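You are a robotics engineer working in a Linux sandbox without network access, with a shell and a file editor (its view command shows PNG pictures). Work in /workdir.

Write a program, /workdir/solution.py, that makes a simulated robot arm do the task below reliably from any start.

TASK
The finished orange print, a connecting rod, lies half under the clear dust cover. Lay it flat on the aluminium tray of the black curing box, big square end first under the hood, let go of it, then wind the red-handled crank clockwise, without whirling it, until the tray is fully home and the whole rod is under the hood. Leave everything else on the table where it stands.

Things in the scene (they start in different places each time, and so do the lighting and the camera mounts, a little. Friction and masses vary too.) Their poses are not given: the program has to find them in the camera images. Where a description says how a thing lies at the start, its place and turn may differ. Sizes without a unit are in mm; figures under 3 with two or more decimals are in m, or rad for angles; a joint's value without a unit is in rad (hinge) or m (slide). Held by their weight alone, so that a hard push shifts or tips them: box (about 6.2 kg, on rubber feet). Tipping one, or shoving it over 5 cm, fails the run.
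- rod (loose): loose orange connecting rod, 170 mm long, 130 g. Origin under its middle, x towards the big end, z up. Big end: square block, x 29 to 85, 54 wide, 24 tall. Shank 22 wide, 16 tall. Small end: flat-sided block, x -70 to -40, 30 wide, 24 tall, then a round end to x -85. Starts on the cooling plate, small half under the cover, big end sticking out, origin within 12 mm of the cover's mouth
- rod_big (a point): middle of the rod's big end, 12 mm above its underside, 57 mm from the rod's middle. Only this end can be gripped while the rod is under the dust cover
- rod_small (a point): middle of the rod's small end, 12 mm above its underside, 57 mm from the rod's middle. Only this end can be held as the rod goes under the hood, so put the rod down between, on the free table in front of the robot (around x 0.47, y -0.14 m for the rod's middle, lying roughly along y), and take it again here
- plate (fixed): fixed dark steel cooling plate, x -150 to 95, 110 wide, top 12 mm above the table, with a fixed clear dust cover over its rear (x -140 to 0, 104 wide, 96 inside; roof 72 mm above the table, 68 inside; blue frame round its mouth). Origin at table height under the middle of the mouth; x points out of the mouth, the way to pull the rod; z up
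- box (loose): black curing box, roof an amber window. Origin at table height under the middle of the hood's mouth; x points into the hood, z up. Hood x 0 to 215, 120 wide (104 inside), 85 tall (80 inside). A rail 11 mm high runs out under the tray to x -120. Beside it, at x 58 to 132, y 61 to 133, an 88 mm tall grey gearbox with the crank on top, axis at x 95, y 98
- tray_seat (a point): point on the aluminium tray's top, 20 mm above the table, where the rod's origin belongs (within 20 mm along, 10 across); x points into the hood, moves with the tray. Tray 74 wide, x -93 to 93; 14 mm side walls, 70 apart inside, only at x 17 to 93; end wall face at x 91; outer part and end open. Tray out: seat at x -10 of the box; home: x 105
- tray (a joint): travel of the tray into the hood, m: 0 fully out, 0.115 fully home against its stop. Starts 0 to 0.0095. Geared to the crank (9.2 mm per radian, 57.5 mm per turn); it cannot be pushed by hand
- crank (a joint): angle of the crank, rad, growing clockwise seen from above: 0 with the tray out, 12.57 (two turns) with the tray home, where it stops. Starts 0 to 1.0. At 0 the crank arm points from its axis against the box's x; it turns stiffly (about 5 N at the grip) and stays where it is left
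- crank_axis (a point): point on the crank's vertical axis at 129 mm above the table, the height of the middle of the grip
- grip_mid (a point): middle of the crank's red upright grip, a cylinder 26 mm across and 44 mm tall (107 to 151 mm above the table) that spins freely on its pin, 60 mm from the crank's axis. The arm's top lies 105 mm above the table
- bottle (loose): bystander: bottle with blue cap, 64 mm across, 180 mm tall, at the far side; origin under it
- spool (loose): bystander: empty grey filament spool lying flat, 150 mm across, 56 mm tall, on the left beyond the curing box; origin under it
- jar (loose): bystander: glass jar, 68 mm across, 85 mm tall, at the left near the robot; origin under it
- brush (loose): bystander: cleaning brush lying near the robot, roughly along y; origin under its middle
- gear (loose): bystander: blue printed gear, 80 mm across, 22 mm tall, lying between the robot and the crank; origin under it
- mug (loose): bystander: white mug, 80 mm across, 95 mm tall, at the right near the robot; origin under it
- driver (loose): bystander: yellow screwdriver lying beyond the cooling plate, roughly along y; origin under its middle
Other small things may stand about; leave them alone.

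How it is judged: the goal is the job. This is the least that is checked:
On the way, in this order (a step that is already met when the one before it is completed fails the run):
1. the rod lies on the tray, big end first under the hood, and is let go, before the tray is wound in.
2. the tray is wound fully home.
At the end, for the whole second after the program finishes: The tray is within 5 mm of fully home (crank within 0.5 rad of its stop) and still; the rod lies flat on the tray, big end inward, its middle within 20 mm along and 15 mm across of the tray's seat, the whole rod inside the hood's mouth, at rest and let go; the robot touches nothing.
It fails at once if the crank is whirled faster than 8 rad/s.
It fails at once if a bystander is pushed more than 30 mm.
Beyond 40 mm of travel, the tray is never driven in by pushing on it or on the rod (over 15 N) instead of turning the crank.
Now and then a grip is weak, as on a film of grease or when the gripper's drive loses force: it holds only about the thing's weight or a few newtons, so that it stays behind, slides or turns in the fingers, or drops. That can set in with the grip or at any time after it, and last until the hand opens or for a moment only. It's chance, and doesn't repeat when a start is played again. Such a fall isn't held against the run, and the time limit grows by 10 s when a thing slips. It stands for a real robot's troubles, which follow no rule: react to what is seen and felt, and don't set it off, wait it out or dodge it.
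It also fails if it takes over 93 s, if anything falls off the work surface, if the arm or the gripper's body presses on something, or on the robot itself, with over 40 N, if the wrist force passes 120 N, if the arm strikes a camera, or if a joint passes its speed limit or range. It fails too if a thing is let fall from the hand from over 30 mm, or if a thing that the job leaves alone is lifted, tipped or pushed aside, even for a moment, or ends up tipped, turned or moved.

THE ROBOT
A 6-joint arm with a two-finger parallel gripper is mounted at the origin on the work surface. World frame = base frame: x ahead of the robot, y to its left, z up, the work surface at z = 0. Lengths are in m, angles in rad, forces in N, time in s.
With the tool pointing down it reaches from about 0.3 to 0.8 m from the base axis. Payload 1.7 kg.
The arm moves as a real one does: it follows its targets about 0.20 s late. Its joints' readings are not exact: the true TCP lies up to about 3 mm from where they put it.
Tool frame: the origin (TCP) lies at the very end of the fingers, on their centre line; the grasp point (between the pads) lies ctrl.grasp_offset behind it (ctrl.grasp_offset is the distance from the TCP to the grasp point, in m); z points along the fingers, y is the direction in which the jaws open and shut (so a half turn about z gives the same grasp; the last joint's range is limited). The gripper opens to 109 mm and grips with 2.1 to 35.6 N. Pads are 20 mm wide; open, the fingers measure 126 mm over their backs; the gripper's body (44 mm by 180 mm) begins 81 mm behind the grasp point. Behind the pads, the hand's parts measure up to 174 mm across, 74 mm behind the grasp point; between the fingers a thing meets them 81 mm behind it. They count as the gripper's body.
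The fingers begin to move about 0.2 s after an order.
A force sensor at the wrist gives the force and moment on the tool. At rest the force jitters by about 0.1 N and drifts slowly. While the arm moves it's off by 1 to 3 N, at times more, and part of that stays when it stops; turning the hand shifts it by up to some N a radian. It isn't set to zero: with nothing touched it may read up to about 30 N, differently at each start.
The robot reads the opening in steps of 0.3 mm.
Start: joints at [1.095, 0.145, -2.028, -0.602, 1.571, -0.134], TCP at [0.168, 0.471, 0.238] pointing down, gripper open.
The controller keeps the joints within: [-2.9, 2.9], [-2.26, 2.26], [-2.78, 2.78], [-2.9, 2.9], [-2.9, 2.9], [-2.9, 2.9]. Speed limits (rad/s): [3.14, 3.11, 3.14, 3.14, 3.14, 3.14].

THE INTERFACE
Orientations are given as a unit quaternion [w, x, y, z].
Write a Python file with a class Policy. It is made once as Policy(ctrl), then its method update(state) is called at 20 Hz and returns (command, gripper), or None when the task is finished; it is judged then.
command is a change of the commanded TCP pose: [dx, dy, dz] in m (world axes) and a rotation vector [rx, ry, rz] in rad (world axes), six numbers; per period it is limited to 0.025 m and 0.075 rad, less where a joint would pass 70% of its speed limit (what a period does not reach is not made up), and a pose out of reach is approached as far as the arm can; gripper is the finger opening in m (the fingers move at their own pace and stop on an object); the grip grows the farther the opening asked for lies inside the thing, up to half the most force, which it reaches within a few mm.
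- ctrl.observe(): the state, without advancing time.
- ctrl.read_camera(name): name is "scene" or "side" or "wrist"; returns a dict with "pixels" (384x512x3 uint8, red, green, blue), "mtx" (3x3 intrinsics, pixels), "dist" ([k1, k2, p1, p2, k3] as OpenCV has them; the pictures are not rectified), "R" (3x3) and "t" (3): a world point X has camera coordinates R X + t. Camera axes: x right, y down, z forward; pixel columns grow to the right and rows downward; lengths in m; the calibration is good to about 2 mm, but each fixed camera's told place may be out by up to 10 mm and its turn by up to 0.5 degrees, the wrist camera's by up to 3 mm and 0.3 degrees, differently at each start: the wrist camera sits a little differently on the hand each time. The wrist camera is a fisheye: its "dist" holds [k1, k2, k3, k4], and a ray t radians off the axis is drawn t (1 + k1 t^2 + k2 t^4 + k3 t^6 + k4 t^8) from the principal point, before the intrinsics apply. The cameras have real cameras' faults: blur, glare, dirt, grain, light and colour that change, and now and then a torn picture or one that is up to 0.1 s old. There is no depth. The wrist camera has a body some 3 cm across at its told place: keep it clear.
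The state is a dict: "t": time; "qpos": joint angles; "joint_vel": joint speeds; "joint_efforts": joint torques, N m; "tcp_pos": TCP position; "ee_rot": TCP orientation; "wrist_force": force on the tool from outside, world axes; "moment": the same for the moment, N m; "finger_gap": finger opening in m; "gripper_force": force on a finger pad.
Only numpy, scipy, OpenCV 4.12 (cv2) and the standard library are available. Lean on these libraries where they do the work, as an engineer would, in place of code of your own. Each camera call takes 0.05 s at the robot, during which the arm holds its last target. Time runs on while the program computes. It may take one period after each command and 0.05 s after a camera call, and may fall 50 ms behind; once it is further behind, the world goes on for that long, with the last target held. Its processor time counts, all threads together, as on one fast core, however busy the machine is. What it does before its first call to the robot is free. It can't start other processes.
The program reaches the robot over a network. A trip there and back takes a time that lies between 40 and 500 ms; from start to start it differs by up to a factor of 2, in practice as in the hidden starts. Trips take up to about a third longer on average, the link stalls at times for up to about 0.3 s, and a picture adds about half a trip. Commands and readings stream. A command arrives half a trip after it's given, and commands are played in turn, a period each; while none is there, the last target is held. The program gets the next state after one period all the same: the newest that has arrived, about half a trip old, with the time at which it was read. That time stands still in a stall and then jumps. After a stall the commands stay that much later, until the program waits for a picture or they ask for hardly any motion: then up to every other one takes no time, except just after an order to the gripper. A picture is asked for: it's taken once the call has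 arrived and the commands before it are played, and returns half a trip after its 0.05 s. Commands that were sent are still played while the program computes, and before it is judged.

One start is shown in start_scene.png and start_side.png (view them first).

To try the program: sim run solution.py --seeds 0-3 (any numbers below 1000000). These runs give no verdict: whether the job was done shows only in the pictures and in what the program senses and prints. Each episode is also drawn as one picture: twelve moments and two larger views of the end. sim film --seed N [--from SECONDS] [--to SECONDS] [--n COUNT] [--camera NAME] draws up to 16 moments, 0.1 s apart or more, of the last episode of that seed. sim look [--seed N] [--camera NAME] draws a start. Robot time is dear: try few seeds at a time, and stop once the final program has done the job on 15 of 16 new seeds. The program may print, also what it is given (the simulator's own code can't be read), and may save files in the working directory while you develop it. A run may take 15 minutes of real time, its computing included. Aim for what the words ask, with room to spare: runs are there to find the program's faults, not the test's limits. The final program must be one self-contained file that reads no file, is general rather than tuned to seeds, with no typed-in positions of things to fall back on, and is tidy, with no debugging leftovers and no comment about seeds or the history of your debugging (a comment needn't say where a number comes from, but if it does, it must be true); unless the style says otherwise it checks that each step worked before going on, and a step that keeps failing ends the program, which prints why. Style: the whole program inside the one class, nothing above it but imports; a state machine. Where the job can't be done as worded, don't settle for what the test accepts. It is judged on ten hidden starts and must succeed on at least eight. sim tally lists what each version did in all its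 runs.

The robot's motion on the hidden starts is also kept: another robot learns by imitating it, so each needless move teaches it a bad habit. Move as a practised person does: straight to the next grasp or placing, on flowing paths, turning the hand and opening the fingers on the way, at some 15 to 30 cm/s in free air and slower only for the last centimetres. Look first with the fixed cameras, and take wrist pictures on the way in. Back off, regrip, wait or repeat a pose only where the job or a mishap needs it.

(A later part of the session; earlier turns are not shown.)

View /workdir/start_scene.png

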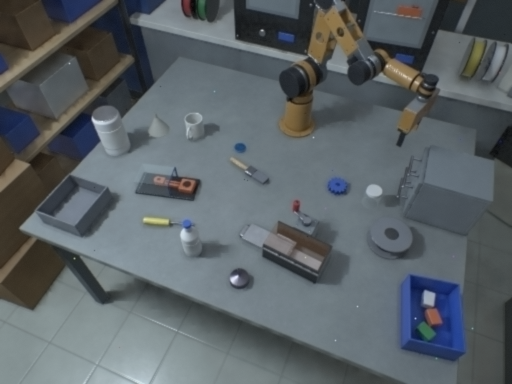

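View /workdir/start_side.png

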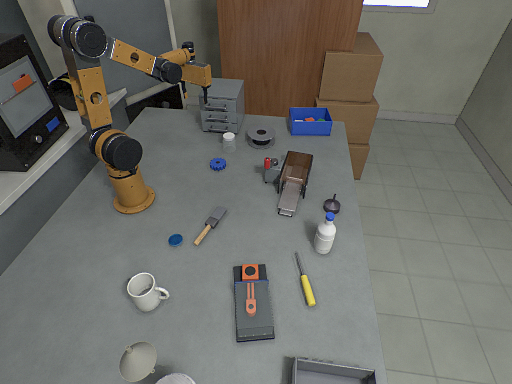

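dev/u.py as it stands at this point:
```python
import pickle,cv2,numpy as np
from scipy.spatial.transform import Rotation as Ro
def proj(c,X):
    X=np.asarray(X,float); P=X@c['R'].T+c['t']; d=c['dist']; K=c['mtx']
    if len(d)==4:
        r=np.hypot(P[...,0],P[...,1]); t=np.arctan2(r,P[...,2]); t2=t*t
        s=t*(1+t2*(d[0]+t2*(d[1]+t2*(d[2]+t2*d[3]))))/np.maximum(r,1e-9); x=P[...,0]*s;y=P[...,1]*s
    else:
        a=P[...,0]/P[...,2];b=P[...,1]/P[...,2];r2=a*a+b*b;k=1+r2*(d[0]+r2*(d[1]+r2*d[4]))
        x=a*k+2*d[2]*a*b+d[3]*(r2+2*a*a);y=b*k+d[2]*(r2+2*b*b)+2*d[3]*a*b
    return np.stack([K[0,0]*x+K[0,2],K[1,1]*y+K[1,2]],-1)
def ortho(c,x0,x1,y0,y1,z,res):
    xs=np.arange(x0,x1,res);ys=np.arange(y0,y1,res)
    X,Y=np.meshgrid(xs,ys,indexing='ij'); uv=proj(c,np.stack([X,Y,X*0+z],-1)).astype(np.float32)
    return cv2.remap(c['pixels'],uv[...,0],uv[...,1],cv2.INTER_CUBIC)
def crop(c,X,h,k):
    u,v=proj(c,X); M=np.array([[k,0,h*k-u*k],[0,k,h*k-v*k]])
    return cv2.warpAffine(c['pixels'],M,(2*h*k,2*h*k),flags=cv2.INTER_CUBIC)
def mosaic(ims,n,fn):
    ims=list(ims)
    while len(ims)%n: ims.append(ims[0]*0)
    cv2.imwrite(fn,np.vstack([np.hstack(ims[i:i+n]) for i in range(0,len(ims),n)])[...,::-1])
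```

```bash
cd /workdir; cat > dev/wind.py <<'E'
import sys;from u import *
np.set_printoptions(suppress=True,linewidth=200,precision=1)
d=pickle.load(open(sys.argv[1],'rb'));L=d['log'];t0,t1=map(float,sys.argv[2:4]);k=int(sys.argv[4]) if len(sys.argv)>4 else 1
idx=[i for i,l in enumerate(L) if l['state']=='wind' and t0<=l['t']<=t1];i0=idx[0]
F0=np.mean([l['wrist_force'] for l in L[i0-8:i0-4]],0);l=L[i0];a=l['box'][3];R=Ro.from_euler('z',a).as_matrix()
C=l['cmd'][:3]-.06*R@[-np.cos(l['angle']),np.sin(l['angle']),0]
for l in L[i0-5:idx[-1]+8:k]:
    p=(l['tcp_pos']-C)@R;th=np.arctan2(p[1],-p[0]);u=np.array([-np.cos(th),np.sin(th),0]);v=np.array([np.sin(th),np.cos(th),0]);f=(l['wrist_force']-F0)@R
    c=(l['cmd'][:3]-C)@R
    Rt=Ro.from_quat(l['ee_rot'],scalar_first=True).as_matrix()
    print(f"{l['t']:.2f} th {th:5.2f} dr {1e3*(p@u-.06):5.1f} dz {1e3*p[2]:5.1f} cmd dr {1e3*(np.hypot(*c[:2])-.06):5.1f} dz {1e3*c[2]:5.1f} | Fr {f@u:5.1f} Ft {f@v:5.1f} Fz {f[2]:5.1f} | Fxy {f[:2]} tilt {1e3*Rt[:2,2]} gap {l['finger_gap']*1e3:.1f} gf {l['gripper_force']:.1f}")
E
python3 dev/wind.py data/r_1519.pkl 25 29;python3 dev/wind.py data/r_1356.pkl 26 30;python3 dev/wind.py data/r_1177.pkl 20 23
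```

```text
25.41 th  2.08 dr  -0.3 dz   2.1 cmd dr   0.0 dz   0.0 | Fr   0.3 Ft  -0.1 Fz   0.5 | Fxy [0.1 0.3] tilt [1.6 2.4] gap 52.7 gf 0.0
25.46 th  2.08 dr  -0.3 dz   2.1 cmd dr   0.0 dz   0.0 | Fr   0.0 Ft  -0.1 Fz   0.6 | Fxy [-0.1  0.1] tilt [2.2 2.6] gap 45.1 gf 0.0
25.51 th  2.08 dr  -0.3 dz   2.1 cmd dr   0.0 dz   0.0 | Fr   0.3 Ft  -0.2 Fz   0.9 | Fxy [-0.1  0.3] tilt [2.4 2.7] gap 37.5 gf 0.0
25.56 th  2.08 dr  -0.2 dz   1.9 cmd dr   0.0 dz   0.0 | Fr  -0.2 Ft  -0.3 Fz   1.0 | Fxy [-0.4  0. ] tilt [2.3 2.7] gap 29.6 gf 0.0
25.61 th  2.08 dr   0.9 dz   1.7 cmd dr   0.0 dz   0.0 | Fr   5.4 Ft  -2.1 Fz   6.2 | Fxy [0.8 5.7] tilt [0.6 5.3] gap 25.7 gf 17.8
25.66 th  2.08 dr   0.9 dz   1.8 cmd dr   0.0 dz   0.0 | Fr   4.0 Ft  -3.1 Fz   5.8 | Fxy [-0.7  5. ] tilt [1.1 4.9] gap 25.7 gf 17.8
25.71 th  2.08 dr   0.9 dz   1.8 cmd dr  -0.0 dz   0.0 | Fr   4.0 Ft  -3.2 Fz   5.5 | Fxy [-0.8  5.1] tilt [1.1 4.9] gap 25.7 gf 17.8
25.76 th  2.08 dr   0.9 dz   1.8 cmd dr  -0.0 dz   0.0 | Fr   3.9 Ft  -3.1 Fz   5.5 | Fxy [-0.8  5. ] tilt [1.1 4.9] gap 25.7 gf 17.8
25.81 th  2.08 dr   0.9 dz   1.8 cmd dr  -0.0 dz   0.0 | Fr   4.1 Ft  -3.1 Fz   5.4 | Fxy [-0.8  5.1] tilt [1.1 4.9] gap 25.7 gf 17.8
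25.86 th  2.08 dr   0.9 dz   1.8 cmd dr  -0.0 dz   0.0 | Fr   3.8 Ft  -3.1 Fz   5.3 | Fxy [-0.8  4.9] tilt [1.1 4.9] gap 25.7 gf 17.8
25.91 th  2.08 dr   0.9 dz   1.8 cmd dr  -0.0 dz   0.0 | Fr   4.0 Ft  -3.1 Fz   5.4 | Fxy [-0.8  5. ] tilt [1.1 4.9] gap 25.7 gf 17.8
25.96 th  2.08 dr   0.9 dz   1.8 cmd dr  -0.0 dz   0.0 | Fr   4.0 Ft  -3.1 Fz   5.5 | Fxy [-0.7  5. ] tilt [1.1 4.9] gap 25.7 gf 17.8
26.01 th  2.08 dr   1.0 dz   1.7 cmd dr  -0.0 dz   0.0 | Fr   4.0 Ft  -3.8 Fz   8.1 | Fxy [-1.4  5.4] tilt [1.  4.8] gap 25.7 gf 17.8
26.06 th  2.08 dr   1.0 dz   1.5 cmd dr  -0.0 dz   0.0 | Fr   3.8 Ft  -4.9 Fz  13.3 | Fxy [-2.4  5.7] tilt [1.2 4.2] gap 25.7 gf 17.8
26.11 th  2.10 dr   0.9 dz   1.7 cmd dr  -0.0 dz   0.0 | Fr   2.8 Ft  -5.5 Fz   8.3 | Fxy [-3.3  5.1] tilt [2.3 4.4] gap 25.7 gf 17.8
26.16 th  2.13 dr   0.8 dz   1.8 cmd dr  -0.0 dz   0.0 | Fr   3.4 Ft  -5.4 Fz   4.8 | Fxy [-2.7  5.8] tilt [3.8 5.2] gap 25.7 gf 17.8
26.21 th  2.18 dr   0.8 dz   1.7 cmd dr  -0.1 dz   0.0 | Fr   4.0 Ft  -5.1 Fz   7.5 | Fxy [-1.9  6.2] tilt [4.1 5.5] gap 25.7 gf 17.8
26.26 th  2.25 dr   0.6 dz   1.7 cmd dr  -0.1 dz   0.0 | Fr   3.7 Ft  -6.1 Fz   6.5 | Fxy [-2.4  6.7] tilt [4.2 5.5] gap 25.7 gf 17.8
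26.31 th  2.33 dr   0.4 dz   1.8 cmd dr  -0.1 dz   0.0 | Fr   3.3 Ft  -6.0 Fz   5.8 | Fxy [-2.1  6.6] tilt [4.1 5.6] gap 25.7 gf 17.8
26.36 th  2.42 dr   0.2 dz   1.8 cmd dr  -0.1 dz   0.0 | Fr   3.0 Ft  -4.9 Fz   5.8 | Fxy [-0.9  5.7] tilt [4.2 5.6] gap 25.7 gf 17.8
26.41 th  2.53 dr   0.0 dz   1.8 cmd dr  -0.1 dz   0.0 | Fr   0.6 Ft  -4.7 Fz   6.5 | Fxy [-2.1  4.2] tilt [4.5 5.4] gap 25.7 gf 17.8
26.46 th  2.64 dr  -0.1 dz   1.7 cmd dr  -0.1 dz   0.0 | Fr  -5.2 Ft  -5.1 Fz   7.0 | Fxy [-7.  2.] tilt [5.7 3. ] gap 25.7 gf 17.8
26.51 th  2.76 dr  -0.3 dz   1.7 cmd dr  -0.1 dz   0.0 | Fr  -8.6 Ft  -5.5 Fz   8.5 | Fxy [-10.    1.9] tilt [6.7 0.7] gap 25.7 gf 17.8
26.56 th  2.88 dr  -0.5 dz   1.6 cmd dr  -0.1 dz   0.0 | Fr -10.8 Ft  -5.4 Fz   9.9 | Fxy [-11.8   2.5] tilt [ 7. -0.] gap 25.7 gf 17.8
26.61 th  3.01 dr  -0.7 dz   1.6 cmd dr  -0.1 dz   0.0 | Fr -10.9 Ft  -4.6 Fz  11.1 | Fxy [-11.4   3.1] tilt [ 6.9 -0.1] gap 25.7 gf 17.8
26.66 th  3.13 dr  -0.9 dz   1.6 cmd dr  -0.1 dz   0.0 | Fr -11.8 Ft  -4.8 Fz  13.0 | Fxy [-11.8   4.7] tilt [ 6.8 -0.1] gap 25.7 gf 17.8
26.71 th -3.03 dr  -1.1 dz   1.5 cmd dr  -0.1 dz   0.0 | Fr -13.9 Ft  -5.0 Fz  13.1 | Fxy [-13.3   6.5] tilt [ 6.6 -0.2] gap 25.7 gf 17.8
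26.76 th -2.90 dr  -1.3 dz   1.5 cmd dr  -0.1 dz   0.0 | Fr -15.3 Ft  -4.7 Fz  15.1 | Fxy [-13.7   8.2] tilt [ 6.4 -0.1] gap 25.7 gf 17.8
26.81 th -2.78 dr  -1.5 dz   1.5 cmd dr  -0.0 dz   0.0 | Fr -16.9 Ft  -5.5 Fz  16.9 | Fxy [-13.8  11.2] tilt [ 6.2 -0. ] gap 25.7 gf 17.8
26.86 th -2.65 dr  -1.6 dz   1.5 cmd dr  -0.0 dz   0.0 | Fr -15.8 Ft  -4.9 Fz  15.7 | Fxy [-11.7  11.7] tilt [6.  0.2] gap 25.7 gf 17.8
26.90 th -2.55 dr  -1.7 dz   1.5 cmd dr  -0.0 dz   0.0 | Fr -15.4 Ft  -4.7 Fz  15.8 | Fxy [-10.2  12.4] tilt [5.6 1.2] gap 25.7 gf 17.8
26.96 th -2.42 dr  -1.9 dz   1.6 cmd dr  -0.0 dz   0.0 | Fr -14.1 Ft  -5.0 Fz  13.9 | Fxy [-7.2 13.1] tilt [5.3 2.8] gap 25.7 gf 17.8
27.00 th -2.32 dr  -2.0 dz   1.6 cmd dr  -0.0 dz   0.0 | Fr -10.8 Ft  -6.2 Fz  11.8 | Fxy [-2.8 12.1] tilt [5.3 4. ] gap 25.7 gf 17.8
27.06 th -2.18 dr  -2.1 dz   1.7 cmd dr  -0.0 dz   0.0 | Fr  -8.0 Ft  -5.8 Fz  11.9 | Fxy [0.2 9.9] tilt [5.1 5.1] gap 25.7 gf 17.8
27.11 th -2.05 dr  -1.9 dz   1.4 cmd dr   0.0 dz   0.0 | Fr -13.9 Ft  -5.0 Fz  20.6 | Fxy [-2.  14.7] tilt [4.2 5.5] gap 25.7 gf 17.8
27.16 th -1.93 dr  -1.8 dz   1.4 cmd dr   0.0 dz   0.0 | Fr -12.4 Ft  -4.9 Fz  22.6 | Fxy [ 0.1 13.3] tilt [3.7 6.4] gap 25.7 gf 17.8
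27.21 th -1.81 dr  -1.9 dz   1.6 cmd dr   0.0 dz   0.0 | Fr  -4.5 Ft  -4.7 Fz  15.2 | Fxy [3.5 5.5] tilt [4.8 6.7] gap 25.7 gf 17.8
27.26 th -1.68 dr  -2.0 dz   1.7 cmd dr   0.0 dz   0.0 | Fr   0.8 Ft  -5.8 Fz  10.5 | Fxy [ 5.9 -0.2] tilt [6.3 6.7] gap 25.7 gf 17.8
27.31 th -1.55 dr  -2.0 dz   1.8 cmd dr   0.0 dz   0.0 | Fr   5.4 Ft  -5.9 Fz   7.7 | Fxy [ 5.7 -5.6] tilt [7.6 6.5] gap 25.7 gf 17.8
27.36 th -1.41 dr  -1.8 dz   1.9 cmd dr   0.0 dz   0.0 | Fr   6.7 Ft  -6.3 Fz   6.2 | Fxy [ 5.1 -7.6] tilt [8.6 5.1] gap 25.7 gf 17.8
27.41 th -1.27 dr  -1.6 dz   1.9 cmd dr   0.0 dz   0.0 | Fr   8.3 Ft  -4.6 Fz   6.4 | Fxy [ 2.  -9.3] tilt [9.4 3.6] gap 25.7 gf 17.8
27.46 th -1.13 dr  -1.4 dz   1.9 cmd dr   0.1 dz   0.0 | Fr  10.8 Ft  -4.9 Fz   4.1 | Fxy [ -0.1 -11.9] tilt [10.   1.8] gap 25.7 gf 17.8
27.51 th -1.00 dr  -1.1 dz   1.9 cmd dr   0.1 dz   0.0 | Fr  12.1 Ft  -5.7 Fz   5.6 | Fxy [ -1.7 -13.3] tilt [10.4  0.1] gap 25.7 gf 17.8
27.56 th -0.87 dr  -0.8 dz   1.9 cmd dr   0.1 dz   0.0 | Fr  14.4 Ft  -5.0 Fz   4.8 | Fxy [ -5.5 -14.2] tilt [10.6 -1.7] gap 25.7 gf 17.8
27.61 th -0.74 dr  -0.5 dz   1.9 cmd dr   0.1 dz   0.0 | Fr  15.9 Ft  -4.4 Fz   4.7 | Fxy [ -8.9 -13.9] tilt [10.8 -3.5] gap 25.7 gf 17.8
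27.66 th -0.61 dr  -0.2 dz   1.9 cmd dr   0.1 dz   0.0 | Fr  17.3 Ft  -5.1 Fz   6.4 | Fxy [-11.3 -14.1] tilt [10.8 -5.3] gap 25.7 gf 17.8
27.71 th -0.48 dr   0.0 dz   1.9 cmd dr   0.1 dz   0.0 | Fr  18.5 Ft  -6.5 Fz   8.4 | Fxy [-13.4 -14.2] tilt [10.8 -7.2] gap 25.7 gf 17.8
27.76 th -0.35 dr   0.4 dz   1.8 cmd dr   0.1 dz   0.0 | Fr  17.5 Ft  -5.8 Fz   9.3 | Fxy [-14.5 -11.5] tilt [10.5 -8.2] gap 25.7 gf 17.8
27.81 th -0.23 dr   0.8 dz   1.7 cmd dr   0.1 dz   0.0 | Fr  15.4 Ft  -5.4 Fz   9.9 | Fxy [-13.8  -8.8] tilt [ 9.8 -7.7] gap 25.7 gf 17.8
27.86 th -0.11 dr   1.0 dz   1.7 cmd dr   0.1 dz   0.0 | Fr  17.0 Ft  -4.9 Fz  11.9 | Fxy [-16.3  -6.7] tilt [ 9.5 -8.3] gap 25.7 gf 17.8
27.91 th  0.01 dr   1.1 dz   1.6 cmd dr   0.1 dz   0.0 | Fr  21.0 Ft  -6.0 Fz  15.9 | Fxy [-21.1  -5.7] tilt [ 9.3 -9.9] gap 25.7 gf 17.8
27.96 th  0.13 dr   1.1 dz   1.5 cmd dr   0.1 dz   0.0 | Fr  24.0 Ft  -6.4 Fz  17.3 | Fxy [-24.6  -3.2] tilt [  8.9 -11.7] gap 25.7 gf 17.8
28.01 th  0.25 dr   1.1 dz   1.4 cmd dr   0.1 dz   0.0 | Fr  31.0 Ft  -7.1 Fz  24.2 | Fxy [-31.8   0.8] tilt [  8.6 -14. ] gap 25.7 gf 17.8
28.06 th  0.38 dr   0.6 dz   1.1 cmd dr   0.1 dz   0.0 | Fr  29.4 Ft  -6.1 Fz  23.2 | Fxy [-29.6   5.2] tilt [  7.  -13.7] gap 25.7 gf 17.8
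28.11 th  0.51 dr  -0.1 dz   0.8 cmd dr   0.1 dz   0.0 | Fr  28.2 Ft  -5.7 Fz  26.3 | Fxy [-27.4   8.9] tilt [  5.7 -13.6] gap 25.4 gf 17.8
28.16 th  0.66 dr  -0.9 dz   0.5 cmd dr   0.1 dz   0.0 | Fr  26.4 Ft  -6.1 Fz  24.7 | Fxy [-24.7  11.3] tilt [  3.9 -10.8] gap 25.4 gf 17.8
28.21 th  0.78 dr  -1.2 dz   0.3 cmd dr   0.1 dz   0.0 | Fr  25.2 Ft  -6.4 Fz  27.1 | Fxy [-22.4  13.1] tilt [ 2.8 -9. ] gap 25.4 gf 17.8
28.25 th  0.85 dr  -1.0 dz   0.2 cmd dr   0.1 dz   0.0 | Fr  24.6 Ft  -7.1 Fz  27.8 | Fxy [-21.6  13.8] tilt [ 2.3 -7.7] gap 25.4 gf 17.8
28.31 th  0.93 dr  -1.3 dz   0.3 cmd dr   0.1 dz   0.0 | Fr  -3.3 Ft  -3.4 Fz  -0.1 | Fxy [-0.8 -4.7] tilt [ 1.7 -2.1] gap 27.2 gf 2.8
28.36 th  0.98 dr  -1.2 dz   0.3 cmd dr   0.1 dz   0.0 | Fr  -0.2 Ft   0.1 Fz   1.4 | Fxy [ 0.2 -0.1] tilt [0.8 0.4] gap 33.0 gf 0.0
28.36 th  0.98 dr  -1.2 dz   0.3 cmd dr   0.1 dz   0.0 | Fr  -0.2 Ft   0.1 Fz   1.4 | Fxy [ 0.2 -0.1] tilt [0.8 0.4] gap 33.0 gf 0.0
28.46 th  1.01 dr  -0.5 dz  -0.1 cmd dr   0.1 dz   0.0 | Fr  -0.5 Ft  -0.3 Fz   0.7 | Fxy [ 0.  -0.6] tilt [-0.3  0.4] gap 47.7 gf 0.0
28.51 th  1.02 dr  -0.4 dz  -0.2 cmd dr   0.1 dz   0.3 | Fr  -0.3 Ft  -0.5 Fz   0.5 | Fxy [-0.2 -0.5] tilt [-0.7  0.5] gap 55.3 gf 0.0
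28.56 th  1.02 dr  -0.3 dz  -0.3 cmd dr   0.1 dz   1.7 | Fr  -0.4 Ft  -0.4 Fz   0.9 | Fxy [-0.1 -0.5] tilt [-1.   0.6] gap 62.1 gf 0.0
28.61 th  1.02 dr  -0.2 dz  -0.4 cmd dr   0.1 dz   4.9 | Fr  -0.4 Ft  -0.3 Fz   0.7 | Fxy [-0.1 -0.5] tilt [-1.2  0.7] gap 64.7 gf 0.0
28.66 th  1.02 dr  -0.1 dz  -0.4 cmd dr   0.1 dz  10.7 | Fr  -0.4 Ft  -0.8 Fz   0.7 | Fxy [-0.4 -0.8] tilt [-1.3  0.8] gap 65.5 gf 0.0
28.71 th  1.02 dr  -0.1 dz  -0.4 cmd dr   0.1 dz  18.9 | Fr  -0.3 Ft  -0.8 Fz   0.9 | Fxy [-0.5 -0.7] tilt [-1.4  0.9] gap 65.8 gf 0.0
28.75 th  1.02 dr  -0.1 dz  -0.3 cmd dr   0.1 dz  28.7 | Fr  -0.5 Ft  -0.3 Fz   0.6 | Fxy [-0.  -0.6] tilt [-1.3  1. ] gap 66.0 gf 0.0
28.81 th  1.02 dr  -0.3 dz   0.3 cmd dr   0.1 dz  38.6 | Fr  -0.9 Ft  -0.7 Fz   0.9 | Fxy [-0.1 -1.1] tilt [-0.1  1.5] gap 66.0 gf 0.0
26.02 th  2.65 dr   0.2 dz   2.3 cmd dr   0.0 dz   0.0 | Fr  -0.1 Ft   0.0 Fz   0.3 | Fxy [-0.1 -0.1] tilt [1.6 2.4] gap 55.0 gf 0.0
26.06 th  2.65 dr   0.3 dz   2.3 cmd dr   0.0 dz   0.0 | Fr  -0.2 Ft  -0.1 Fz   0.7 | Fxy [-0.2 -0. ] tilt [2.1 2.6] gap 49.0 gf 0.0
26.12 th  2.65 dr   0.3 dz   2.2 cmd dr   0.0 dz   0.0 | Fr  -0.2 Ft   0.1 Fz   0.4 | Fxy [-0.1 -0.2] tilt [2.4 2.8] gap 40.1 gf 0.0
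26.16 th  2.65 dr   0.3 dz   2.1 cmd dr   0.0 dz   0.0 | Fr  -0.5 Ft   0.1 Fz  -0.1 | Fxy [-0.3 -0.3] tilt [2.4 2.8] gap 33.5 gf 0.0
26.22 th  2.65 dr   0.6 dz   1.9 cmd dr   0.0 dz   0.0 | Fr   2.6 Ft  -3.3 Fz   3.4 | Fxy [0.8 4.1] tilt [1.8 3.1] gap 25.4 gf 17.9
26.26 th  2.65 dr   0.6 dz   1.9 cmd dr  -0.0 dz   0.0 | Fr   0.2 Ft  -2.9 Fz   3.1 | Fxy [-1.2  2.6] tilt [2.1 2.9] gap 25.4 gf 17.8
26.31 th  2.65 dr   0.6 dz   1.9 cmd dr  -0.0 dz   0.0 | Fr  -0.3 Ft  -2.8 Fz   3.4 | Fxy [-1.6  2.3] tilt [2.2 2.9] gap 25.4 gf 17.8
26.36 th  2.65 dr   0.6 dz   1.8 cmd dr  -0.0 dz   0.0 | Fr  -0.3 Ft  -3.4 Fz   4.6 | Fxy [-1.8  2.9] tilt [2.3 2.9] gap 25.4 gf 17.8
26.41 th  2.65 dr   0.6 dz   1.8 cmd dr  -0.0 dz   0.0 | Fr  -0.2 Ft  -4.0 Fz   5.4 | Fxy [-2.1  3.4] tilt [2.3 3. ] gap 25.4 gf 17.8
26.46 th  2.65 dr   0.6 dz   1.8 cmd dr  -0.0 dz   0.0 | Fr  -0.0 Ft  -4.6 Fz   6.8 | Fxy [-2.2  4. ] tilt [2.3 3. ] gap 25.4 gf 17.8
26.52 th  2.65 dr   0.7 dz   1.7 cmd dr  -0.0 dz   0.0 | Fr   0.2 Ft  -4.7 Fz   8.5 | Fxy [-2.1  4.2] tilt [2.3 3. ] gap 25.4 gf 17.8
26.56 th  2.65 dr   0.7 dz   1.7 cmd dr  -0.0 dz   0.0 | Fr   0.5 Ft  -4.5 Fz  11.3 | Fxy [-1.7  4.2] tilt [2.3 3. ] gap 25.4 gf 17.8
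26.61 th  2.65 dr   0.7 dz   1.6 cmd dr  -0.0 dz   0.0 | Fr  -0.8 Ft  -5.1 Fz  11.9 | Fxy [-3.1  4.1] tilt [2.7 3.1] gap 25.4 gf 17.8
26.66 th  2.68 dr   0.7 dz   1.8 cmd dr  -0.0 dz   0.0 | Fr  -2.4 Ft  -5.0 Fz   7.2 | Fxy [-4.3  3.4] tilt [4.4 2.8] gap 25.4 gf 17.8
26.71 th  2.71 dr   0.8 dz   1.7 cmd dr  -0.0 dz   0.0 | Fr  -6.1 Ft  -5.5 Fz   7.9 | Fxy [-7.9  2.5] tilt [6.1 1.7] gap 25.4 gf 17.8
26.77 th  2.78 dr   0.7 dz   1.7 cmd dr  -0.0 dz   0.0 | Fr  -9.3 Ft  -5.5 Fz   8.9 | Fxy [-10.6   1.8] tilt [6.9 0.3] gap 25.4 gf 17.8
26.81 th  2.83 dr   0.7 dz   1.6 cmd dr  -0.1 dz   0.0 | Fr  -9.3 Ft  -6.1 Fz   9.1 | Fxy [-10.7   3. ] tilt [6.8 0.2] gap 25.4 gf 17.8
26.86 th  2.92 dr   0.5 dz   1.7 cmd dr  -0.1 dz   0.0 | Fr  -8.2 Ft  -6.7 Fz   9.7 | Fxy [-9.5  4.7] tilt [6.7 0.4] gap 25.4 gf 17.8
26.91 th  3.01 dr   0.4 dz   1.7 cmd dr  -0.1 dz   0.0 | Fr  -7.3 Ft  -5.6 Fz   9.9 | Fxy [-8.   4.6] tilt [6.8 0.5] gap 25.4 gf 17.8
26.92 th  3.03 dr   0.4 dz   1.6 cmd dr  -0.1 dz   0.0 | Fr  -7.7 Ft  -5.4 Fz  10.1 | Fxy [-8.3  4.4] tilt [6.8 0.5] gap 25.4 gf 17.8
26.92 th  3.03 dr   0.4 dz   1.6 cmd dr  -0.1 dz   0.0 | Fr  -7.7 Ft  -5.4 Fz  10.1 | Fxy [-8.3  4.4] tilt [6.8 0.5] gap 25.4 gf 17.8
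26.92 th  3.03 dr   0.4 dz   1.6 cmd dr  -0.1 dz   0.0 | Fr  -7.7 Ft  -5.4 Fz  10.1 | Fxy [-8.3  4.4] tilt [6.8 0.5] gap 25.4 gf 17.8
26.92 th  3.03 dr   0.4 dz   1.6 cmd dr  -0.1 dz   0.0 | Fr  -7.7 Ft  -5.4 Fz  10.1 | Fxy [-8.3  4.4] tilt [6.8 0.5] gap 25.4 gf 17.8
27.16 th -2.80 dr  -0.1 dz   1.5 cmd dr  -0.1 dz   0.0 | Fr -15.7 Ft  -4.3 Fz  17.3 | Fxy [-13.4   9.3] tilt [7.1 0.4] gap 25.4 gf 17.8
27.21 th -2.76 dr  -0.1 dz   1.5 cmd dr  -0.1 dz   0.0 | Fr -16.7 Ft  -5.1 Fz  17.7 | Fxy [-13.6  11. ] tilt [6.7 0.3] gap 25.4 gf 17.8
27.26 th -2.73 dr  -0.1 dz   1.5 cmd dr  -0.1 dz   0.0 | Fr -15.9 Ft  -5.1 Fz  16.6 | Fxy [-12.6  11. ] tilt [6.2 0.1] gap 25.4 gf 17.8
27.31 th -2.69 dr  -0.2 dz   1.5 cmd dr  -0.1 dz   0.0 | Fr -14.8 Ft  -5.2 Fz  14.6 | Fxy [-11.1  11.1] tilt [5.7 0.2] gap 25.4 gf 17.8
27.36 th -2.62 dr  -0.3 dz   1.6 cmd dr  -0.1 dz   0.0 | Fr -13.7 Ft  -5.9 Fz  14.2 | Fxy [-9.  11.9] tilt [5.4 0.9] gap 25.4 gf 17.8
27.41 th -2.54 dr  -0.5 dz   1.6 cmd dr  -0.0 dz   0.0 | Fr -11.5 Ft  -5.3 Fz  13.9 | Fxy [-6.5 10.9] tilt [5.3 2.2] gap 25.4 gf 17.8
27.47 th -2.42 dr  -0.7 dz   1.7 cmd dr  -0.0 dz   0.0 | Fr  -7.3 Ft  -6.1 Fz  12.3 | Fxy [-1.5  9.4] tilt [5.7 3.9] gap 25.4 gf 17.8
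27.52 th -2.31 dr  -1.0 dz   1.8 cmd dr  -0.0 dz   0.0 | Fr  -0.3 Ft  -5.5 Fz   9.9 | Fxy [3.9 4. ] tilt [6.  5.2] gap 25.4 gf 17.8
27.56 th -2.21 dr  -1.1 dz   1.8 cmd dr  -0.0 dz   0.0 | Fr  -0.7 Ft  -5.2 Fz   8.4 | Fxy [3.8 3.7] tilt [6.  5.6] gap 25.4 gf 17.8
27.61 th -2.09 dr  -0.9 dz   1.5 cmd dr  -0.0 dz   0.0 | Fr  -7.4 Ft  -5.3 Fz  18.5 | Fxy [0.9 9. ] tilt [5.3 5.3] gap 25.4 gf 17.8
27.67 th -1.95 dr  -0.9 dz   1.5 cmd dr  -0.0 dz   0.0 | Fr  -9.6 Ft  -5.4 Fz  20.3 | Fxy [ 1.4 10.9] tilt [5.1 6.3] gap 25.4 gf 17.8
27.71 th -1.85 dr  -1.1 dz   1.6 cmd dr   0.0 dz   0.0 | Fr  -4.1 Ft  -5.4 Fz  16.6 | Fxy [4.  5.4] tilt [6.1 6.4] gap 25.4 gf 17.8
27.76 th -1.72 dr  -1.3 dz   1.7 cmd dr   0.0 dz   0.0 | Fr   2.0 Ft  -5.8 Fz  11.9 | Fxy [ 6.  -1.2] tilt [7.3 6.4] gap 25.4 gf 17.8
27.81 th -1.59 dr  -1.4 dz   1.8 cmd dr   0.0 dz   0.0 | Fr   6.4 Ft  -5.7 Fz   9.6 | Fxy [ 5.9 -6.3] tilt [8.4 6.2] gap 25.4 gf 17.8
27.86 th -1.45 dr  -1.4 dz   1.8 cmd dr   0.0 dz   0.0 | Fr   6.9 Ft  -4.8 Fz   8.7 | Fxy [ 3.9 -7.4] tilt [9.1 5.2] gap 25.4 gf 17.8
27.91 th -1.32 dr  -1.3 dz   1.9 cmd dr   0.0 dz   0.0 | Fr  10.1 Ft  -4.6 Fz   7.6 | Fxy [  2.  -10.9] tilt [9.7 3.9] gap 25.4 gf 17.8
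27.96 th -1.18 dr  -1.3 dz   1.9 cmd dr   0.0 dz   0.0 | Fr  10.0 Ft  -5.1 Fz   6.9 | Fxy [  0.9 -11.2] tilt [10.1  2.5] gap 25.4 gf 17.8
28.01 th -1.05 dr  -1.2 dz   1.9 cmd dr   0.0 dz   0.0 | Fr  10.6 Ft  -5.8 Fz   6.8 | Fxy [ -0.2 -12.1] tilt [10.4  1.1] gap 25.4 gf 17.8
28.06 th -0.92 dr  -1.1 dz   1.9 cmd dr   0.1 dz   0.0 | Fr  12.2 Ft  -5.5 Fz   7.9 | Fxy [ -3.1 -13. ] tilt [10.5 -0.4] gap 25.4 gf 17.8
28.11 th -0.79 dr  -1.0 dz   1.9 cmd dr   0.1 dz   0.0 | Fr  12.5 Ft  -5.2 Fz   7.3 | Fxy [ -5.1 -12.5] tilt [10.6 -1.8] gap 25.4 gf 17.8
28.16 th -0.66 dr  -0.9 dz   1.8 cmd dr   0.1 dz   0.0 | Fr  13.9 Ft  -6.1 Fz   7.3 | Fxy [ -7.3 -13.4] tilt [10.6 -3.3] gap 25.4 gf 17.8
28.21 th -0.53 dr  -0.8 dz   1.8 cmd dr   0.1 dz   0.0 | Fr  13.6 Ft  -5.0 Fz   9.0 | Fxy [ -9.2 -11.2] tilt [10.6 -4.9] gap 25.4 gf 17.8
28.26 th -0.40 dr  -0.6 dz   1.8 cmd dr   0.1 dz   0.0 | Fr  14.7 Ft  -4.1 Fz   9.7 | Fxy [-11.9  -9.5] tilt [10.4 -6. ] gap 25.4 gf 17.8
28.31 th -0.28 dr  -0.3 dz   1.7 cmd dr   0.1 dz   0.0 | Fr   9.0 Ft  -4.9 Fz  10.6 | Fxy [-7.4 -7.2] tilt [ 9.7 -5.2] gap 25.4 gf 17.8
28.36 th -0.15 dr  -0.1 dz   1.7 cmd dr   0.1 dz   0.0 | Fr  10.4 Ft  -4.9 Fz  12.2 | Fxy [-9.6 -6.4] tilt [ 9.3 -5.4] gap 25.4 gf 17.8
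28.41 th -0.03 dr  -0.1 dz   1.6 cmd dr   0.1 dz   0.0 | Fr  16.8 Ft  -4.9 Fz  15.0 | Fxy [-16.7  -5.4] tilt [ 9.1 -6.4] gap 25.4 gf 17.8
28.42 th -0.01 dr  -0.1 dz   1.6 cmd dr   0.1 dz   0.0 | Fr  16.7 Ft  -4.1 Fz  15.7 | Fxy [-16.6  -4.3] tilt [ 9.1 -6.7] gap 25.4 gf 17.8
28.42 th -0.01 dr  -0.1 dz   1.6 cmd dr   0.1 dz   0.0 | Fr  16.7 Ft  -4.1 Fz  15.7 | Fxy [-16.6  -4.3] tilt [ 9.1 -6.7] gap 25.4 gf 17.8
28.42 th -0.01 dr  -0.1 dz   1.6 cmd dr   0.1 dz   0.0 | Fr  16.7 Ft  -4.1 Fz  15.7 | Fxy [-16.6  -4.3] tilt [ 9.1 -6.7] gap 25.4 gf 17.8
28.42 th -0.01 dr  -0.1 dz   1.6 cmd dr   0.0 dz   0.0 | Fr  16.7 Ft  -4.1 Fz  15.7 | Fxy [-16.6  -4.3] tilt [ 9.1 -6.7] gap 25.4 gf 17.8
28.42 th -0.01 dr  -0.1 dz   1.6 cmd dr   0.0 dz   0.0 | Fr  16.7 Ft  -4.1 Fz  15.7 | Fxy [-16.6  -4.3] tilt [ 9.1 -6.7] gap 25.4 gf 17.8
28.71 th  0.74 dr  -1.6 dz   0.1 cmd dr   0.0 dz   0.0 | Fr  24.5 Ft  -5.9 Fz  25.8 | Fxy [-22.   12.2] tilt [ 2.9 -9.8] gap 25.4 gf 17.8
28.77 th  0.90 dr  -1.7 dz  -0.3 cmd dr   0.0 dz   0.0 | Fr  25.2 Ft  -6.6 Fz  27.2 | Fxy [-20.8  15.7] tilt [ 0.9 -7.4] gap 25.4 gf 17.8
28.81 th  1.00 dr  -1.5 dz  -0.3 cmd dr   0.0 dz   0.0 | Fr  23.5 Ft  -7.0 Fz  26.6 | Fxy [-18.6  15.9] tilt [ 0.4 -5.8] gap 25.4 gf 17.7
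28.86 th  1.11 dr  -0.8 dz  -0.1 cmd dr   0.0 dz   0.0 | Fr  11.7 Ft  -6.1 Fz  16.8 | Fxy [-10.6   7.8] tilt [ 0.4 -3.7] gap 25.4 gf 17.7
28.91 th  1.22 dr  -0.4 dz   0.2 cmd dr   0.0 dz   0.0 | Fr  11.5 Ft  -6.2 Fz   6.4 | Fxy [-9.8  8.6] tilt [ 1.5 -2.2] gap 25.4 gf 17.8
28.96 th  1.33 dr  -0.0 dz   0.0 cmd dr   0.0 dz   0.0 | Fr  16.1 Ft  -5.8 Fz  14.4 | Fxy [-9.4 14.3] tilt [ 0.6 -0.7] gap 25.4 gf 17.7
29.01 th  1.46 dr   0.4 dz  -0.0 cmd dr   0.0 dz   0.0 | Fr  20.1 Ft  -6.7 Fz  18.7 | Fxy [-8.9 19.3] tilt [-0.8  2. ] gap 25.4 gf 17.7
29.06 th  1.59 dr   0.9 dz   0.0 cmd dr   0.0 dz   0.0 | Fr  21.8 Ft  -6.1 Fz  18.1 | Fxy [-5.5 21.9] tilt [-1.9  4.3] gap 25.4 gf 17.7
29.12 th  1.73 dr   1.5 dz   0.1 cmd dr   0.0 dz   0.0 | Fr  18.0 Ft  -5.0 Fz  14.8 | Fxy [-2.  18.6] tilt [-1.8  5.9] gap 25.4 gf 17.7
29.17 th  1.82 dr   2.0 dz   0.1 cmd dr   0.0 dz   0.0 | Fr  13.8 Ft  -5.4 Fz  12.2 | Fxy [-1.9 14.7] tilt [-0.8  6.1] gap 25.4 gf 17.7
29.21 th  1.87 dr   2.2 dz   0.1 cmd dr   0.0 dz   0.0 | Fr  12.1 Ft  -5.8 Fz  10.9 | Fxy [-2.  13.3] tilt [-0.1  6.3] gap 25.4 gf 17.7
29.26 th  1.90 dr   1.5 dz   0.3 cmd dr   0.0 dz   0.0 | Fr   0.0 Ft  -0.0 Fz  -0.2 | Fxy [-0.  0.] tilt [2.2 4.4] gap 28.8 gf 0.0
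29.32 th  1.92 dr   0.8 dz   0.2 cmd dr   0.0 dz   0.0 | Fr   0.0 Ft  -0.1 Fz   0.2 | Fxy [-0.1  0.1] tilt [2.7 2.9] gap 36.4 gf 0.0
29.36 th  1.93 dr   0.6 dz   0.0 cmd dr   0.0 dz   0.0 | Fr  -0.1 Ft  -0.3 Fz  -0.1 | Fxy [-0.3 -0. ] tilt [1.6 2.5] gap 42.4 gf 0.0
29.41 th  1.93 dr   0.4 dz   0.0 cmd dr   0.0 dz   0.3 | Fr  -0.1 Ft  -0.4 Fz   0.1 | Fxy [-0.4  0.1] tilt [1.  2.2] gap 50.0 gf 0.0
29.47 th  1.94 dr   0.1 dz   0.3 cmd dr   0.0 dz   1.7 | Fr   0.1 Ft   0.2 Fz  -0.1 | Fxy [ 0.2 -0. ] tilt [1.  2.2] gap 59.2 gf 0.0
29.52 th  1.94 dr  -0.1 dz   0.6 cmd dr   0.0 dz   4.9 | Fr   0.5 Ft   0.2 Fz  -0.2 | Fxy [0.4 0.4] tilt [1.1 2.3] gap 63.7 gf 0.0
29.56 th  1.95 dr  -0.2 dz   0.7 cmd dr   0.0 dz  10.7 | Fr   0.3 Ft  -0.0 Fz  -0.5 | Fxy [0.1 0.3] tilt [1.2 2.3] gap 65.0 gf 0.0
29.61 th  1.95 dr  -0.2 dz   0.8 cmd dr   0.0 dz  18.9 | Fr   0.2 Ft   0.2 Fz  -0.6 | Fxy [0.3 0.2] tilt [1.2 2.3] gap 65.8 gf 0.0
29.67 th  1.95 dr  -0.1 dz   0.9 cmd dr   0.0 dz  28.8 | Fr   0.1 Ft  -0.0 Fz  -0.7 | Fxy [-0.   0.1] tilt [1.1 2.3] gap 66.0 gf 0.0
29.71 th  1.95 dr  -0.0 dz   0.9 cmd dr   0.0 dz  38.6 | Fr  -0.1 Ft   0.1 Fz  -0.5 | Fxy [ 0.1 -0.1] tilt [1.1 2.2] gap 66.0 gf 0.0
20.48 th  0.35 dr  -1.5 dz   1.9 cmd dr   0.0 dz   0.0 | Fr   0.1 Ft  -0.0 Fz   0.0 | Fxy [-0.1  0. ] tilt [0.3 2.2] gap 50.3 gf 0.0
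20.53 th  0.35 dr  -1.2 dz   1.9 cmd dr   0.0 dz   0.0 | Fr   0.2 Ft   0.0 Fz   0.5 | Fxy [-0.2  0.1] tilt [1.  2.3] gap 41.4 gf 0.0
20.57 th  0.34 dr  -1.1 dz   1.9 cmd dr   0.0 dz   0.0 | Fr   0.4 Ft   0.1 Fz   0.4 | Fxy [-0.3  0.2] tilt [1.1 2.3] gap 34.8 gf 0.0
20.62 th  0.34 dr  -0.9 dz   1.7 cmd dr   0.0 dz   0.0 | Fr   0.7 Ft   0.1 Fz   0.3 | Fxy [-0.7  0.3] tilt [1.  2.3] gap 27.0 gf 0.0
20.68 th  0.34 dr  -0.8 dz   1.6 cmd dr   0.0 dz   0.0 | Fr   0.7 Ft   2.8 Fz   5.1 | Fxy [0.3 2.9] tilt [0.8 2.4] gap 25.4 gf 17.8
20.73 th  0.34 dr  -0.8 dz   1.6 cmd dr  -0.0 dz   0.0 | Fr   0.7 Ft   3.4 Fz   4.8 | Fxy [0.4 3.4] tilt [0.8 2.4] gap 25.4 gf 17.8
20.77 th  0.34 dr  -0.8 dz   1.6 cmd dr  -0.0 dz   0.0 | Fr   0.8 Ft   4.6 Fz   5.5 | Fxy [0.7 4.6] tilt [1.  2.4] gap 25.4 gf 17.8
20.82 th  0.34 dr  -0.8 dz   1.6 cmd dr  -0.0 dz   0.0 | Fr   1.1 Ft   4.6 Fz   6.4 | Fxy [0.5 4.7] tilt [1.1 2.4] gap 25.4 gf 17.8
20.88 th  0.34 dr  -0.8 dz   1.6 cmd dr  -0.0 dz   0.0 | Fr   1.5 Ft   4.6 Fz   6.5 | Fxy [0.2 4.9] tilt [1.3 2.4] gap 25.4 gf 17.8
20.93 th  0.34 dr  -0.8 dz   1.6 cmd dr  -0.0 dz   0.0 | Fr   1.5 Ft   4.5 Fz   6.2 | Fxy [0.1 4.7] tilt [1.3 2.4] gap 25.4 gf 17.8
20.98 th  0.34 dr  -0.8 dz   1.6 cmd dr  -0.0 dz   0.0 | Fr   1.0 Ft   3.1 Fz   6.4 | Fxy [0.1 3.2] tilt [1.6 2.4] gap 25.4 gf 17.8
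21.02 th  0.34 dr  -0.8 dz   1.6 cmd dr  -0.0 dz   0.0 | Fr   0.4 Ft   0.9 Fz   6.0 | Fxy [-0.1  1. ] tilt [2.2 2.5] gap 25.4 gf 17.8
21.08 th  0.35 dr  -0.7 dz   1.6 cmd dr  -0.0 dz   0.0 | Fr  -0.9 Ft  -4.2 Fz   5.0 | Fxy [-0.6 -4.3] tilt [3.7 2.7] gap 25.4 gf 17.8
21.13 th  0.35 dr  -0.7 dz   1.5 cmd dr  -0.0 dz   0.0 | Fr  -2.7 Ft  -4.5 Fz   9.0 | Fxy [ 0.9 -5.2] tilt [5.2 3.2] gap 25.4 gf 17.8
21.18 th  0.37 dr  -0.6 dz   1.4 cmd dr  -0.0 dz   0.0 | Fr  -5.2 Ft  -5.2 Fz   8.6 | Fxy [ 3.  -6.7] tilt [6.3 4. ] gap 25.4 gf 17.8
21.23 th  0.42 dr  -0.5 dz   1.4 cmd dr  -0.0 dz   0.0 | Fr  -5.4 Ft  -4.3 Fz   8.9 | Fxy [ 3.2 -6.1] tilt [6.7 4.6] gap 25.4 gf 17.8
21.28 th  0.49 dr  -0.6 dz   1.4 cmd dr  -0.1 dz   0.0 | Fr  -2.4 Ft  -5.3 Fz   9.3 | Fxy [-0.4 -5.8] tilt [6.8 4. ] gap 25.4 gf 17.8
21.33 th  0.57 dr  -0.6 dz   1.4 cmd dr  -0.1 dz   0.0 | Fr   0.3 Ft  -5.1 Fz  10.7 | Fxy [-3.  -4.1] tilt [6.6 2.6] gap 25.4 gf 17.8
21.38 th  0.65 dr  -0.6 dz   1.4 cmd dr  -0.1 dz   0.0 | Fr   4.4 Ft  -5.0 Fz  11.5 | Fxy [-6.5 -1.3] tilt [6.5 1. ] gap 25.4 gf 17.8
21.43 th  0.75 dr  -0.7 dz   1.4 cmd dr  -0.1 dz   0.0 | Fr   7.6 Ft  -5.4 Fz  14.2 | Fxy [-9.3  1.3] tilt [ 6.3 -1.5] gap 25.4 gf 17.8
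21.48 th  0.88 dr  -0.7 dz   1.3 cmd dr  -0.1 dz   0.0 | Fr  14.3 Ft  -5.2 Fz  17.8 | Fxy [-13.2   7.7] tilt [ 5.9 -4.7] gap 25.4 gf 17.8
21.53 th  0.99 dr  -0.8 dz   1.2 cmd dr  -0.1 dz   0.0 | Fr  22.3 Ft  -4.7 Fz  25.5 | Fxy [-16.2  16. ] tilt [ 5.3 -7.4] gap 25.4 gf 17.8
21.58 th  1.11 dr  -1.0 dz   0.9 cmd dr  -0.1 dz   0.0 | Fr  26.0 Ft  -6.0 Fz  28.3 | Fxy [-16.9  20.6] tilt [ 3.9 -8.5] gap 25.4 gf 17.7
21.62 th  1.22 dr  -1.5 dz   0.8 cmd dr  -0.1 dz   0.0 | Fr  25.6 Ft  -6.8 Fz  28.6 | Fxy [-15.2  21.6] tilt [ 2.8 -8.4] gap 25.4 gf 17.7
21.68 th  1.36 dr  -2.0 dz   0.4 cmd dr  -0.1 dz   0.0 | Fr  24.9 Ft  -8.4 Fz  29.8 | Fxy [-13.3  22.7] tilt [ 1.7 -8.4] gap 25.7 gf 17.8
21.73 th  1.46 dr  -2.0 dz   0.3 cmd dr  -0.1 dz   0.0 | Fr  22.6 Ft  -8.7 Fz  30.6 | Fxy [-11.   21.6] tilt [ 1.3 -8.1] gap 25.4 gf 17.7
21.77 th  1.52 dr  -1.8 dz   0.3 cmd dr  -0.1 dz   0.0 | Fr  23.3 Ft  -9.5 Fz  30.1 | Fxy [-10.5  22.8] tilt [ 1.1 -7.7] gap 25.4 gf 17.4
21.83 th  1.62 dr  -1.4 dz   0.1 cmd dr  -0.1 dz   0.0 | Fr  -0.6 Ft   1.3 Fz   2.7 | Fxy [ 1.3 -0.6] tilt [-1.3  1.5] gap 28.8 gf 0.0
21.88 th  1.64 dr  -1.0 dz   0.0 cmd dr  -0.1 dz   0.0 | Fr   0.4 Ft  -0.2 Fz   1.1 | Fxy [-0.2  0.4] tilt [-1.5  1.4] gap 35.1 gf 0.0
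21.93 th  1.66 dr  -0.7 dz  -0.0 cmd dr  -0.1 dz   0.0 | Fr   0.5 Ft  -0.0 Fz   0.3 | Fxy [0.  0.5] tilt [-1.6  1.3] gap 42.4 gf 0.0
21.98 th  1.67 dr  -0.5 dz  -0.0 cmd dr  -0.1 dz   0.3 | Fr   0.9 Ft  -0.4 Fz   0.1 | Fxy [-0.3  0.9] tilt [-1.7  1.3] gap 50.0 gf 0.0
22.03 th  1.68 dr  -0.3 dz  -0.0 cmd dr  -0.1 dz   1.7 | Fr   0.5 Ft  -0.1 Fz  -0.2 | Fxy [-0.1  0.5] tilt [-1.7  1.3] gap 57.9 gf 0.0
22.07 th  1.69 dr  -0.2 dz  -0.0 cmd dr  -0.1 dz   4.9 | Fr   0.1 Ft  -0.3 Fz   0.3 | Fxy [-0.3  0.1] tilt [-1.7  1.3] gap 62.6 gf 0.0
22.13 th  1.70 dr  -0.1 dz  -0.0 cmd dr  -0.1 dz  10.7 | Fr   0.1 Ft  -0.1 Fz   0.1 | Fxy [-0.1  0.1] tilt [-1.7  1.3] gap 65.0 gf 0.0
22.18 th  1.70 dr  -0.1 dz  -0.0 cmd dr  -0.1 dz  18.9 | Fr   0.3 Ft  -0.1 Fz   0.2 | Fxy [-0.1  0.3] tilt [-1.6  1.3] gap 65.5 gf 0.0
22.23 th  1.71 dr   0.0 dz   0.1 cmd dr  -0.1 dz  28.8 | Fr  -0.0 Ft  -0.4 Fz   0.1 | Fxy [-0.4  0. ] tilt [-1.5  1.4] gap 65.8 gf 0.0
22.27 th  1.71 dr   0.6 dz   0.4 cmd dr  -0.1 dz  38.6 | Fr  -0.5 Ft  -0.6 Fz   0.5 | Fxy [-0.7 -0.4] tilt [-3.1  0.9] gap 66.0 gf 0.0
```

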